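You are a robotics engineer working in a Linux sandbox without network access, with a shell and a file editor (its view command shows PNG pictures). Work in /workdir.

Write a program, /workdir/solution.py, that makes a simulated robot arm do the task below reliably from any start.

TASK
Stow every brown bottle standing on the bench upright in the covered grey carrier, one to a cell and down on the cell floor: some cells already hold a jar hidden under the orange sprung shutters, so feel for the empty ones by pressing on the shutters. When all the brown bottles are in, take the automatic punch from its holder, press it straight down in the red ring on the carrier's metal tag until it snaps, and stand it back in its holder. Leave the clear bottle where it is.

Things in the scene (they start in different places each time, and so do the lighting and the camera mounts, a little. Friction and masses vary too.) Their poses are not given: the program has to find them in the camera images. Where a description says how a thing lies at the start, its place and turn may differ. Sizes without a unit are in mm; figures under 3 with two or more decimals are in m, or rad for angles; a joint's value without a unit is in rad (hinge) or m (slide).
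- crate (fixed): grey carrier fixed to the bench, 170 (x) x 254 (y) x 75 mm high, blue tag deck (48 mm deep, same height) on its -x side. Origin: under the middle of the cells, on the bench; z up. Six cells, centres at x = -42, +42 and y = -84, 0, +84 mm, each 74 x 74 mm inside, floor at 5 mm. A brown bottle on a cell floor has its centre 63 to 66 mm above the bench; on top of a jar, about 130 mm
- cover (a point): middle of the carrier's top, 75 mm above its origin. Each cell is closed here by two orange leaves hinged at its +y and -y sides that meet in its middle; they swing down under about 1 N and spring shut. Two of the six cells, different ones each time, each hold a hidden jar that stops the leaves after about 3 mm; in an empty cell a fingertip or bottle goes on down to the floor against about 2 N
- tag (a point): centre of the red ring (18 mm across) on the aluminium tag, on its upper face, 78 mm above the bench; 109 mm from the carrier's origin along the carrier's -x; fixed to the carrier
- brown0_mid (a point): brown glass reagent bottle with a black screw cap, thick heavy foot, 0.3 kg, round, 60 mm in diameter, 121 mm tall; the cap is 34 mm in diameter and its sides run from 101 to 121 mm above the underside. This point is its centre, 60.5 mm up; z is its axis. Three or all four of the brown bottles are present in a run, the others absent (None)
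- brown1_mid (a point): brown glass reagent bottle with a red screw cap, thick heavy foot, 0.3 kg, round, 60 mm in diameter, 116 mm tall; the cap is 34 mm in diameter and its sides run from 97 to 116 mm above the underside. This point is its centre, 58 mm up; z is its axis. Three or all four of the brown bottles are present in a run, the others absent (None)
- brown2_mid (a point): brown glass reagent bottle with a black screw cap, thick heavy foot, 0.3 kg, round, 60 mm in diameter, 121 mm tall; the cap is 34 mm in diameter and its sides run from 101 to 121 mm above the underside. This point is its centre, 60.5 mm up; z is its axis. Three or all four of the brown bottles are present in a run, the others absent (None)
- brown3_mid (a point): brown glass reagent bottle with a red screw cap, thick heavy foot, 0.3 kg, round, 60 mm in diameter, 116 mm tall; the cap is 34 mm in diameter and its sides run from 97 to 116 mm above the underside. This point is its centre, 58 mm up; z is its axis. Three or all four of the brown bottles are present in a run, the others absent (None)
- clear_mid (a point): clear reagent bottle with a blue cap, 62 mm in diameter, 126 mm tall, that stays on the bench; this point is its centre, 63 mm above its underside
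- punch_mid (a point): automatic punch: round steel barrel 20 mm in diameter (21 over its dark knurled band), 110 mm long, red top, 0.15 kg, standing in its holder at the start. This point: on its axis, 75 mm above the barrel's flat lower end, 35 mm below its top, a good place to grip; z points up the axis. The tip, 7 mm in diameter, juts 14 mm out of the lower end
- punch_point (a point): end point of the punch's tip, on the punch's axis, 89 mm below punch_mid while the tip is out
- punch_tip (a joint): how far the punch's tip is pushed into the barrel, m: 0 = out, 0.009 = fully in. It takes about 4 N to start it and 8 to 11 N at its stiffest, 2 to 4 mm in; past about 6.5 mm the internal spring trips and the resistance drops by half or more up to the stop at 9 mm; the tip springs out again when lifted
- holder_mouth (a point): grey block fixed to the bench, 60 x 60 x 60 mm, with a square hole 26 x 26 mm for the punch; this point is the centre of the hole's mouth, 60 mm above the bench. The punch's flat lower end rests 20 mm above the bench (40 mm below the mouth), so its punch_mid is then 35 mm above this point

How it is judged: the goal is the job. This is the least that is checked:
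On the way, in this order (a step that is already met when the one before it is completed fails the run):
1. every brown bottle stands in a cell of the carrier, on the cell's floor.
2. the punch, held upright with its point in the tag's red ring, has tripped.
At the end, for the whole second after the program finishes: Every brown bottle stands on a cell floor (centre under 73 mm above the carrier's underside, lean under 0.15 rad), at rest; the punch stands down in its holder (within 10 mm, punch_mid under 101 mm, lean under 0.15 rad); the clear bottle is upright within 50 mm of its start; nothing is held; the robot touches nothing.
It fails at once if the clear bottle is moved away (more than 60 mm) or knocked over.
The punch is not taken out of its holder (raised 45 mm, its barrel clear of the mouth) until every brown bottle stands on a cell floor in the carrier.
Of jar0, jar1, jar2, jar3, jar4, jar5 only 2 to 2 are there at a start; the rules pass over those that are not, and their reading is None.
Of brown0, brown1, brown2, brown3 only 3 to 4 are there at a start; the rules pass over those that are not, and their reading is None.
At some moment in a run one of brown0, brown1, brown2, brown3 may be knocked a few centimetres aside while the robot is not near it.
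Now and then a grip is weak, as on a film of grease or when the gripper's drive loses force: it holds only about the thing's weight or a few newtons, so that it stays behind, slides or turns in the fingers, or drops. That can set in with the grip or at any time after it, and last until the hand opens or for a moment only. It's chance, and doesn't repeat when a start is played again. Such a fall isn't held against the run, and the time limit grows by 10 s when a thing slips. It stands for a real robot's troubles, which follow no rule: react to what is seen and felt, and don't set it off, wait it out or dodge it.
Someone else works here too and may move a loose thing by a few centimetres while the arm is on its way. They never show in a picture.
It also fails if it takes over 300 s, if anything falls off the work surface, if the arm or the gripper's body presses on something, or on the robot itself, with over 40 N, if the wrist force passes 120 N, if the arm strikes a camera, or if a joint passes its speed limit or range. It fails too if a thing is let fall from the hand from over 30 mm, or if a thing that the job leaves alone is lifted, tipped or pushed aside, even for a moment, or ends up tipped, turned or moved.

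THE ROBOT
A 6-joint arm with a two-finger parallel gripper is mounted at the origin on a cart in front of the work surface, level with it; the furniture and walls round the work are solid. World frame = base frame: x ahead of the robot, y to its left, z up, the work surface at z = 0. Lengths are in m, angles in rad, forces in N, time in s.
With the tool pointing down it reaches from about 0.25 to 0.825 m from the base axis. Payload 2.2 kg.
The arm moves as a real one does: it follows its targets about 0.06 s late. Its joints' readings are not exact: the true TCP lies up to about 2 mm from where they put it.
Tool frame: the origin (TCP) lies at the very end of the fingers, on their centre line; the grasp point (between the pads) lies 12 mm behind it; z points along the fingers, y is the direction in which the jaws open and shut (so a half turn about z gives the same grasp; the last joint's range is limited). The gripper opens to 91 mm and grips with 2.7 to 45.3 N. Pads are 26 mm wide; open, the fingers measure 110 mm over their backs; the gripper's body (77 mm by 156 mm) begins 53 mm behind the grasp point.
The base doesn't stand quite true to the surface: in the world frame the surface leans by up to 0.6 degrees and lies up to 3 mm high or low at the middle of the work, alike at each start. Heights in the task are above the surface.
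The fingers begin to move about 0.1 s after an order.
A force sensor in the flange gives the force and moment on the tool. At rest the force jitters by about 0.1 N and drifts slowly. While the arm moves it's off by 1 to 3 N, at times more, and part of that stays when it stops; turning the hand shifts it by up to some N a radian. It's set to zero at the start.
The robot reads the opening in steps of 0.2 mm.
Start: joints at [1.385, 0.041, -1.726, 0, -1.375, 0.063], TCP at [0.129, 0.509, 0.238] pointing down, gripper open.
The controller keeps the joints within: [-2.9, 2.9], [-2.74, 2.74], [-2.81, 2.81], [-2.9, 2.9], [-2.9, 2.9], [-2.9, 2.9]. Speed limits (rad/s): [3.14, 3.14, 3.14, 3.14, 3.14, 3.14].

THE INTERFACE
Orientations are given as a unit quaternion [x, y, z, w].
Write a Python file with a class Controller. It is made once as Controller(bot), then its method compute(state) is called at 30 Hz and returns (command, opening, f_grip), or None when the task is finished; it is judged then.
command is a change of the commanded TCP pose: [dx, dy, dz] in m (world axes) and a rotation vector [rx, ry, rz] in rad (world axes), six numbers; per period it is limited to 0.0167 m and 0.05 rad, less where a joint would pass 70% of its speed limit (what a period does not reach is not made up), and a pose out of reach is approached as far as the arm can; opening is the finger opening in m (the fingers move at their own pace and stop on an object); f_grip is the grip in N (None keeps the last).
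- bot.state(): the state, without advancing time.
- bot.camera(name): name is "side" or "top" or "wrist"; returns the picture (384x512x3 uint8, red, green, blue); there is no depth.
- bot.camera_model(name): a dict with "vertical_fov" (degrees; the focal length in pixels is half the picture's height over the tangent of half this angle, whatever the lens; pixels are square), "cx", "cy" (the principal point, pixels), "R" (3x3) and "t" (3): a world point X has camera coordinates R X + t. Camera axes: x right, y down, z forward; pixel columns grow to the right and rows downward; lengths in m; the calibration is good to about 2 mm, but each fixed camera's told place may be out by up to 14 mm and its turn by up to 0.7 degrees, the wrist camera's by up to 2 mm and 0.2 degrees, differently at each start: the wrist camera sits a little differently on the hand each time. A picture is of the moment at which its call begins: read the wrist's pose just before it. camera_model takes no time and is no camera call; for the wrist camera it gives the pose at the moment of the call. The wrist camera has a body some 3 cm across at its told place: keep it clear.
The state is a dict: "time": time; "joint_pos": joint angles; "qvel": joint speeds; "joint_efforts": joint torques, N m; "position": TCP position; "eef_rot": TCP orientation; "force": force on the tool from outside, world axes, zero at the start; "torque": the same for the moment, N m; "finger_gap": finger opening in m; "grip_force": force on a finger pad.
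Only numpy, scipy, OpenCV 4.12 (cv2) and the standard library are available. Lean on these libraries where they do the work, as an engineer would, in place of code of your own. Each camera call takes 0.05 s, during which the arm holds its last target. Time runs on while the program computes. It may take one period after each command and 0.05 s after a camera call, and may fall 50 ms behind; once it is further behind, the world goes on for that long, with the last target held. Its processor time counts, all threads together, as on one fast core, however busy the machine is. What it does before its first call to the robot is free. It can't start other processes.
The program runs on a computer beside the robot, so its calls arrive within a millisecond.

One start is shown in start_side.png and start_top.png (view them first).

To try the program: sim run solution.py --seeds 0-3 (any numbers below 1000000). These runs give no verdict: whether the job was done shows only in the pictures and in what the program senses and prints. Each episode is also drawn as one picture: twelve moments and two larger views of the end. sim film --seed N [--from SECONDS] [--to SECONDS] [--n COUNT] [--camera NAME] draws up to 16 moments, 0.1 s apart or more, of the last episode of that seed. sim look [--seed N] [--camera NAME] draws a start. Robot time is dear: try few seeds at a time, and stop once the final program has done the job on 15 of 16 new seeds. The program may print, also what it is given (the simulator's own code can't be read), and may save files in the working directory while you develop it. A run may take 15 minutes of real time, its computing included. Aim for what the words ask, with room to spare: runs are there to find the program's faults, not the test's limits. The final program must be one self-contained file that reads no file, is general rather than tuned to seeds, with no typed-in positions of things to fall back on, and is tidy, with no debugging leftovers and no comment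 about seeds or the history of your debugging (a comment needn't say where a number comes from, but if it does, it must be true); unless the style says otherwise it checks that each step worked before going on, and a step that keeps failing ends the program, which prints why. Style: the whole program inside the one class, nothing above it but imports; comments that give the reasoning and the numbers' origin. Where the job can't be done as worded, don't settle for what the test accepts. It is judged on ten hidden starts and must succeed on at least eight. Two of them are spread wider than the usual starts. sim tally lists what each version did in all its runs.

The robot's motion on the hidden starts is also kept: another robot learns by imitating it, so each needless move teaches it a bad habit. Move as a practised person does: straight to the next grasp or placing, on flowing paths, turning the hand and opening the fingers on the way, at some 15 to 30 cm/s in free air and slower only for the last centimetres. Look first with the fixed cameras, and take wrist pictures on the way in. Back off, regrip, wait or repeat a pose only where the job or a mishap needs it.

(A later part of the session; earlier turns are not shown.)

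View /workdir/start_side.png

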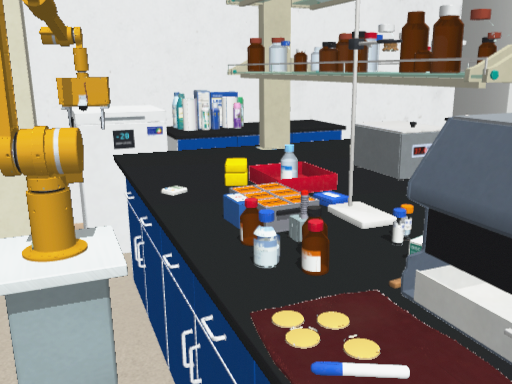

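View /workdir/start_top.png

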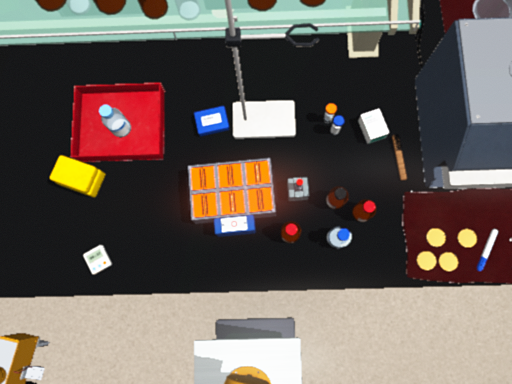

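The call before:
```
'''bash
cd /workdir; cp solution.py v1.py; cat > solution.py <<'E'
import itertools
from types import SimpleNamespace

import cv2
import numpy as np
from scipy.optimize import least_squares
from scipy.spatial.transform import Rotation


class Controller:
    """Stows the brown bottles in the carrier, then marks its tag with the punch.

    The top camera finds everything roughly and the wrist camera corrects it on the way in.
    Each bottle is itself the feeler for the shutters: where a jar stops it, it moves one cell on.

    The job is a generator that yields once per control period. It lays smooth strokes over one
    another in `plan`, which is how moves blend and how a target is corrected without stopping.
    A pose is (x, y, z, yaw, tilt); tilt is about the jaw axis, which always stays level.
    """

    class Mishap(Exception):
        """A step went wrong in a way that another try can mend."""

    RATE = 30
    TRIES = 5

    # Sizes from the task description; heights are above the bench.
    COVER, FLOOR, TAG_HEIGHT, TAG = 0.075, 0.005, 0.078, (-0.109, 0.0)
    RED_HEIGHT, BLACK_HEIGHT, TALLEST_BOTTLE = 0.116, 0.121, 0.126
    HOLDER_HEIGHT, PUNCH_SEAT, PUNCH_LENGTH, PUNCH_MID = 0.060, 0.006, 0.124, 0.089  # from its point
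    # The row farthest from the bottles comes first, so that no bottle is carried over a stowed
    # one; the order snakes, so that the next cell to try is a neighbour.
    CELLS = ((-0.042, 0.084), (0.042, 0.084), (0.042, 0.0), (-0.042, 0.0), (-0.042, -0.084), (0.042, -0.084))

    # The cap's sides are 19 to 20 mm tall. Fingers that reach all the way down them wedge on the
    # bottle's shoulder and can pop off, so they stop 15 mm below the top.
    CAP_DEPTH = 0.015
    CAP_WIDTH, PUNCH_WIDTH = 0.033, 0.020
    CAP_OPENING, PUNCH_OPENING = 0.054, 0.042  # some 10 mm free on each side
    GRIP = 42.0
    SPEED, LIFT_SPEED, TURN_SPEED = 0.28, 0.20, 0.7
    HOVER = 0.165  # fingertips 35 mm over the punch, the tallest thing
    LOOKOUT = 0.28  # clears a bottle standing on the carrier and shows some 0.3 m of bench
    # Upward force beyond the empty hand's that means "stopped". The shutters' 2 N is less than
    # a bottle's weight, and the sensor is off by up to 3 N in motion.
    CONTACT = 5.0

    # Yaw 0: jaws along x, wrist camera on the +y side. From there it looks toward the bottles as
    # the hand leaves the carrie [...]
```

View /workdir/a.png

```text
0 [ 0.6772  0.1476  0.     -0.2202] [ 0.6085 -0.0731  0.006 ] [0.121, 0.116, 0.116, 0.121] 3 244 0.143 0.123
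1 [0.4853 0.2913 0.     0.1956] [ 0.405 -0.074  0.006] [0.121, 0.116, 0.121, 0.116] 3 164 0.137 0.115
2 [ 0.5377  0.2023  0.     -0.1834] [ 0.4548 -0.1685  0.006 ] [0.121, 0.121, 0.116, 0.116] 3 117 0.14 0.115
3 [0.6134 0.162  0.     0.0384] [ 0.5013 -0.042   0.006 ] [0.121, 0.116, 0.121, 0.116] 4 180 0.138 0.121
4 [ 0.6755  0.1948  0.     -0.196 ] [ 0.4827 -0.0216  0.006 ] [0.121, 0.121, 0.116] 3 254 0.137 0.098
5 [ 0.6649  0.2561  0.     -0.1014] [0.5065 0.0088 0.006 ] [0.121, 0.121, 0.116, 0.116] 3 242 0.134 0.111
6 [ 0.5305  0.1387  0.     -0.0482] [ 0.4322 -0.1175  0.006 ] [0.121, 0.116, 0.121, 0.116] 3 118 0.136 0.094
7 [ 0.6203  0.1173  0.     -0.1177] [ 0.5128 -0.1465  0.006 ] [0.116, 0.116, 0.121] 4 209 0.135 0.095
8 [0.6524 0.1467 0.     0.1223] [0.4507 0.0139 0.006 ] [0.121, 0.116, 0.121] 3 254 0.134 0.095
9 [0.6085 0.1923 0.     0.1173] [ 0.6043 -0.0279  0.006 ] [0.116, 0.121, 0.116, 0.121] 3 191 0.133 0.091
10 [ 0.5141  0.1815  0.     -0.1599] [ 0.523  -0.0321  0.006 ] [0.116, 0.121, 0.121, 0.116] 3 103 0.134 0.119
11 [ 0.5099  0.2789  0.     -0.2053] [ 0.5304 -0.1243  0.006 ] [0.121, 0.116, 0.116] 4 259 0.135 0.095
1 (0.535, 0.25) (array([0.5308, 0.294 , 0.059 ]), array([ 0.1538, -0.5519,  0.8196])) 34.95206118157817 1.320786714553833
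1 (0.36, 0.15) None None 0.0398714542388916
1 (0.535, 0.25) (array([0.5264, 0.2922, 0.038 ]), array([ 0.1786, -0.6242,  0.7606])) 40.481292440540585 1.2687323093414307
2 (0.57, 0.1) (array([0.5762, 0.0997, 0.0939]), array([-0.3064,  0.3791,  0.8732])) 29.168065719880673 1.2869091033935547
2 (0.53, -0.03) None None 0.8260059356689453
2 (0.57, 0.19) (array([0.5674, 0.1712, 0.0587]), array([0.0385, 0.6275, 0.7776])) 38.955945033347916 1.3068912029266357
3 (0.655, 0.17) (array([0.6599, 0.1477, 0.0964]), array([-0.1215,  0.5622,  0.818 ])) 35.1102745478162 1.3717613220214844
3 (0.61, 0.02) None None 1.5076158046722412
```

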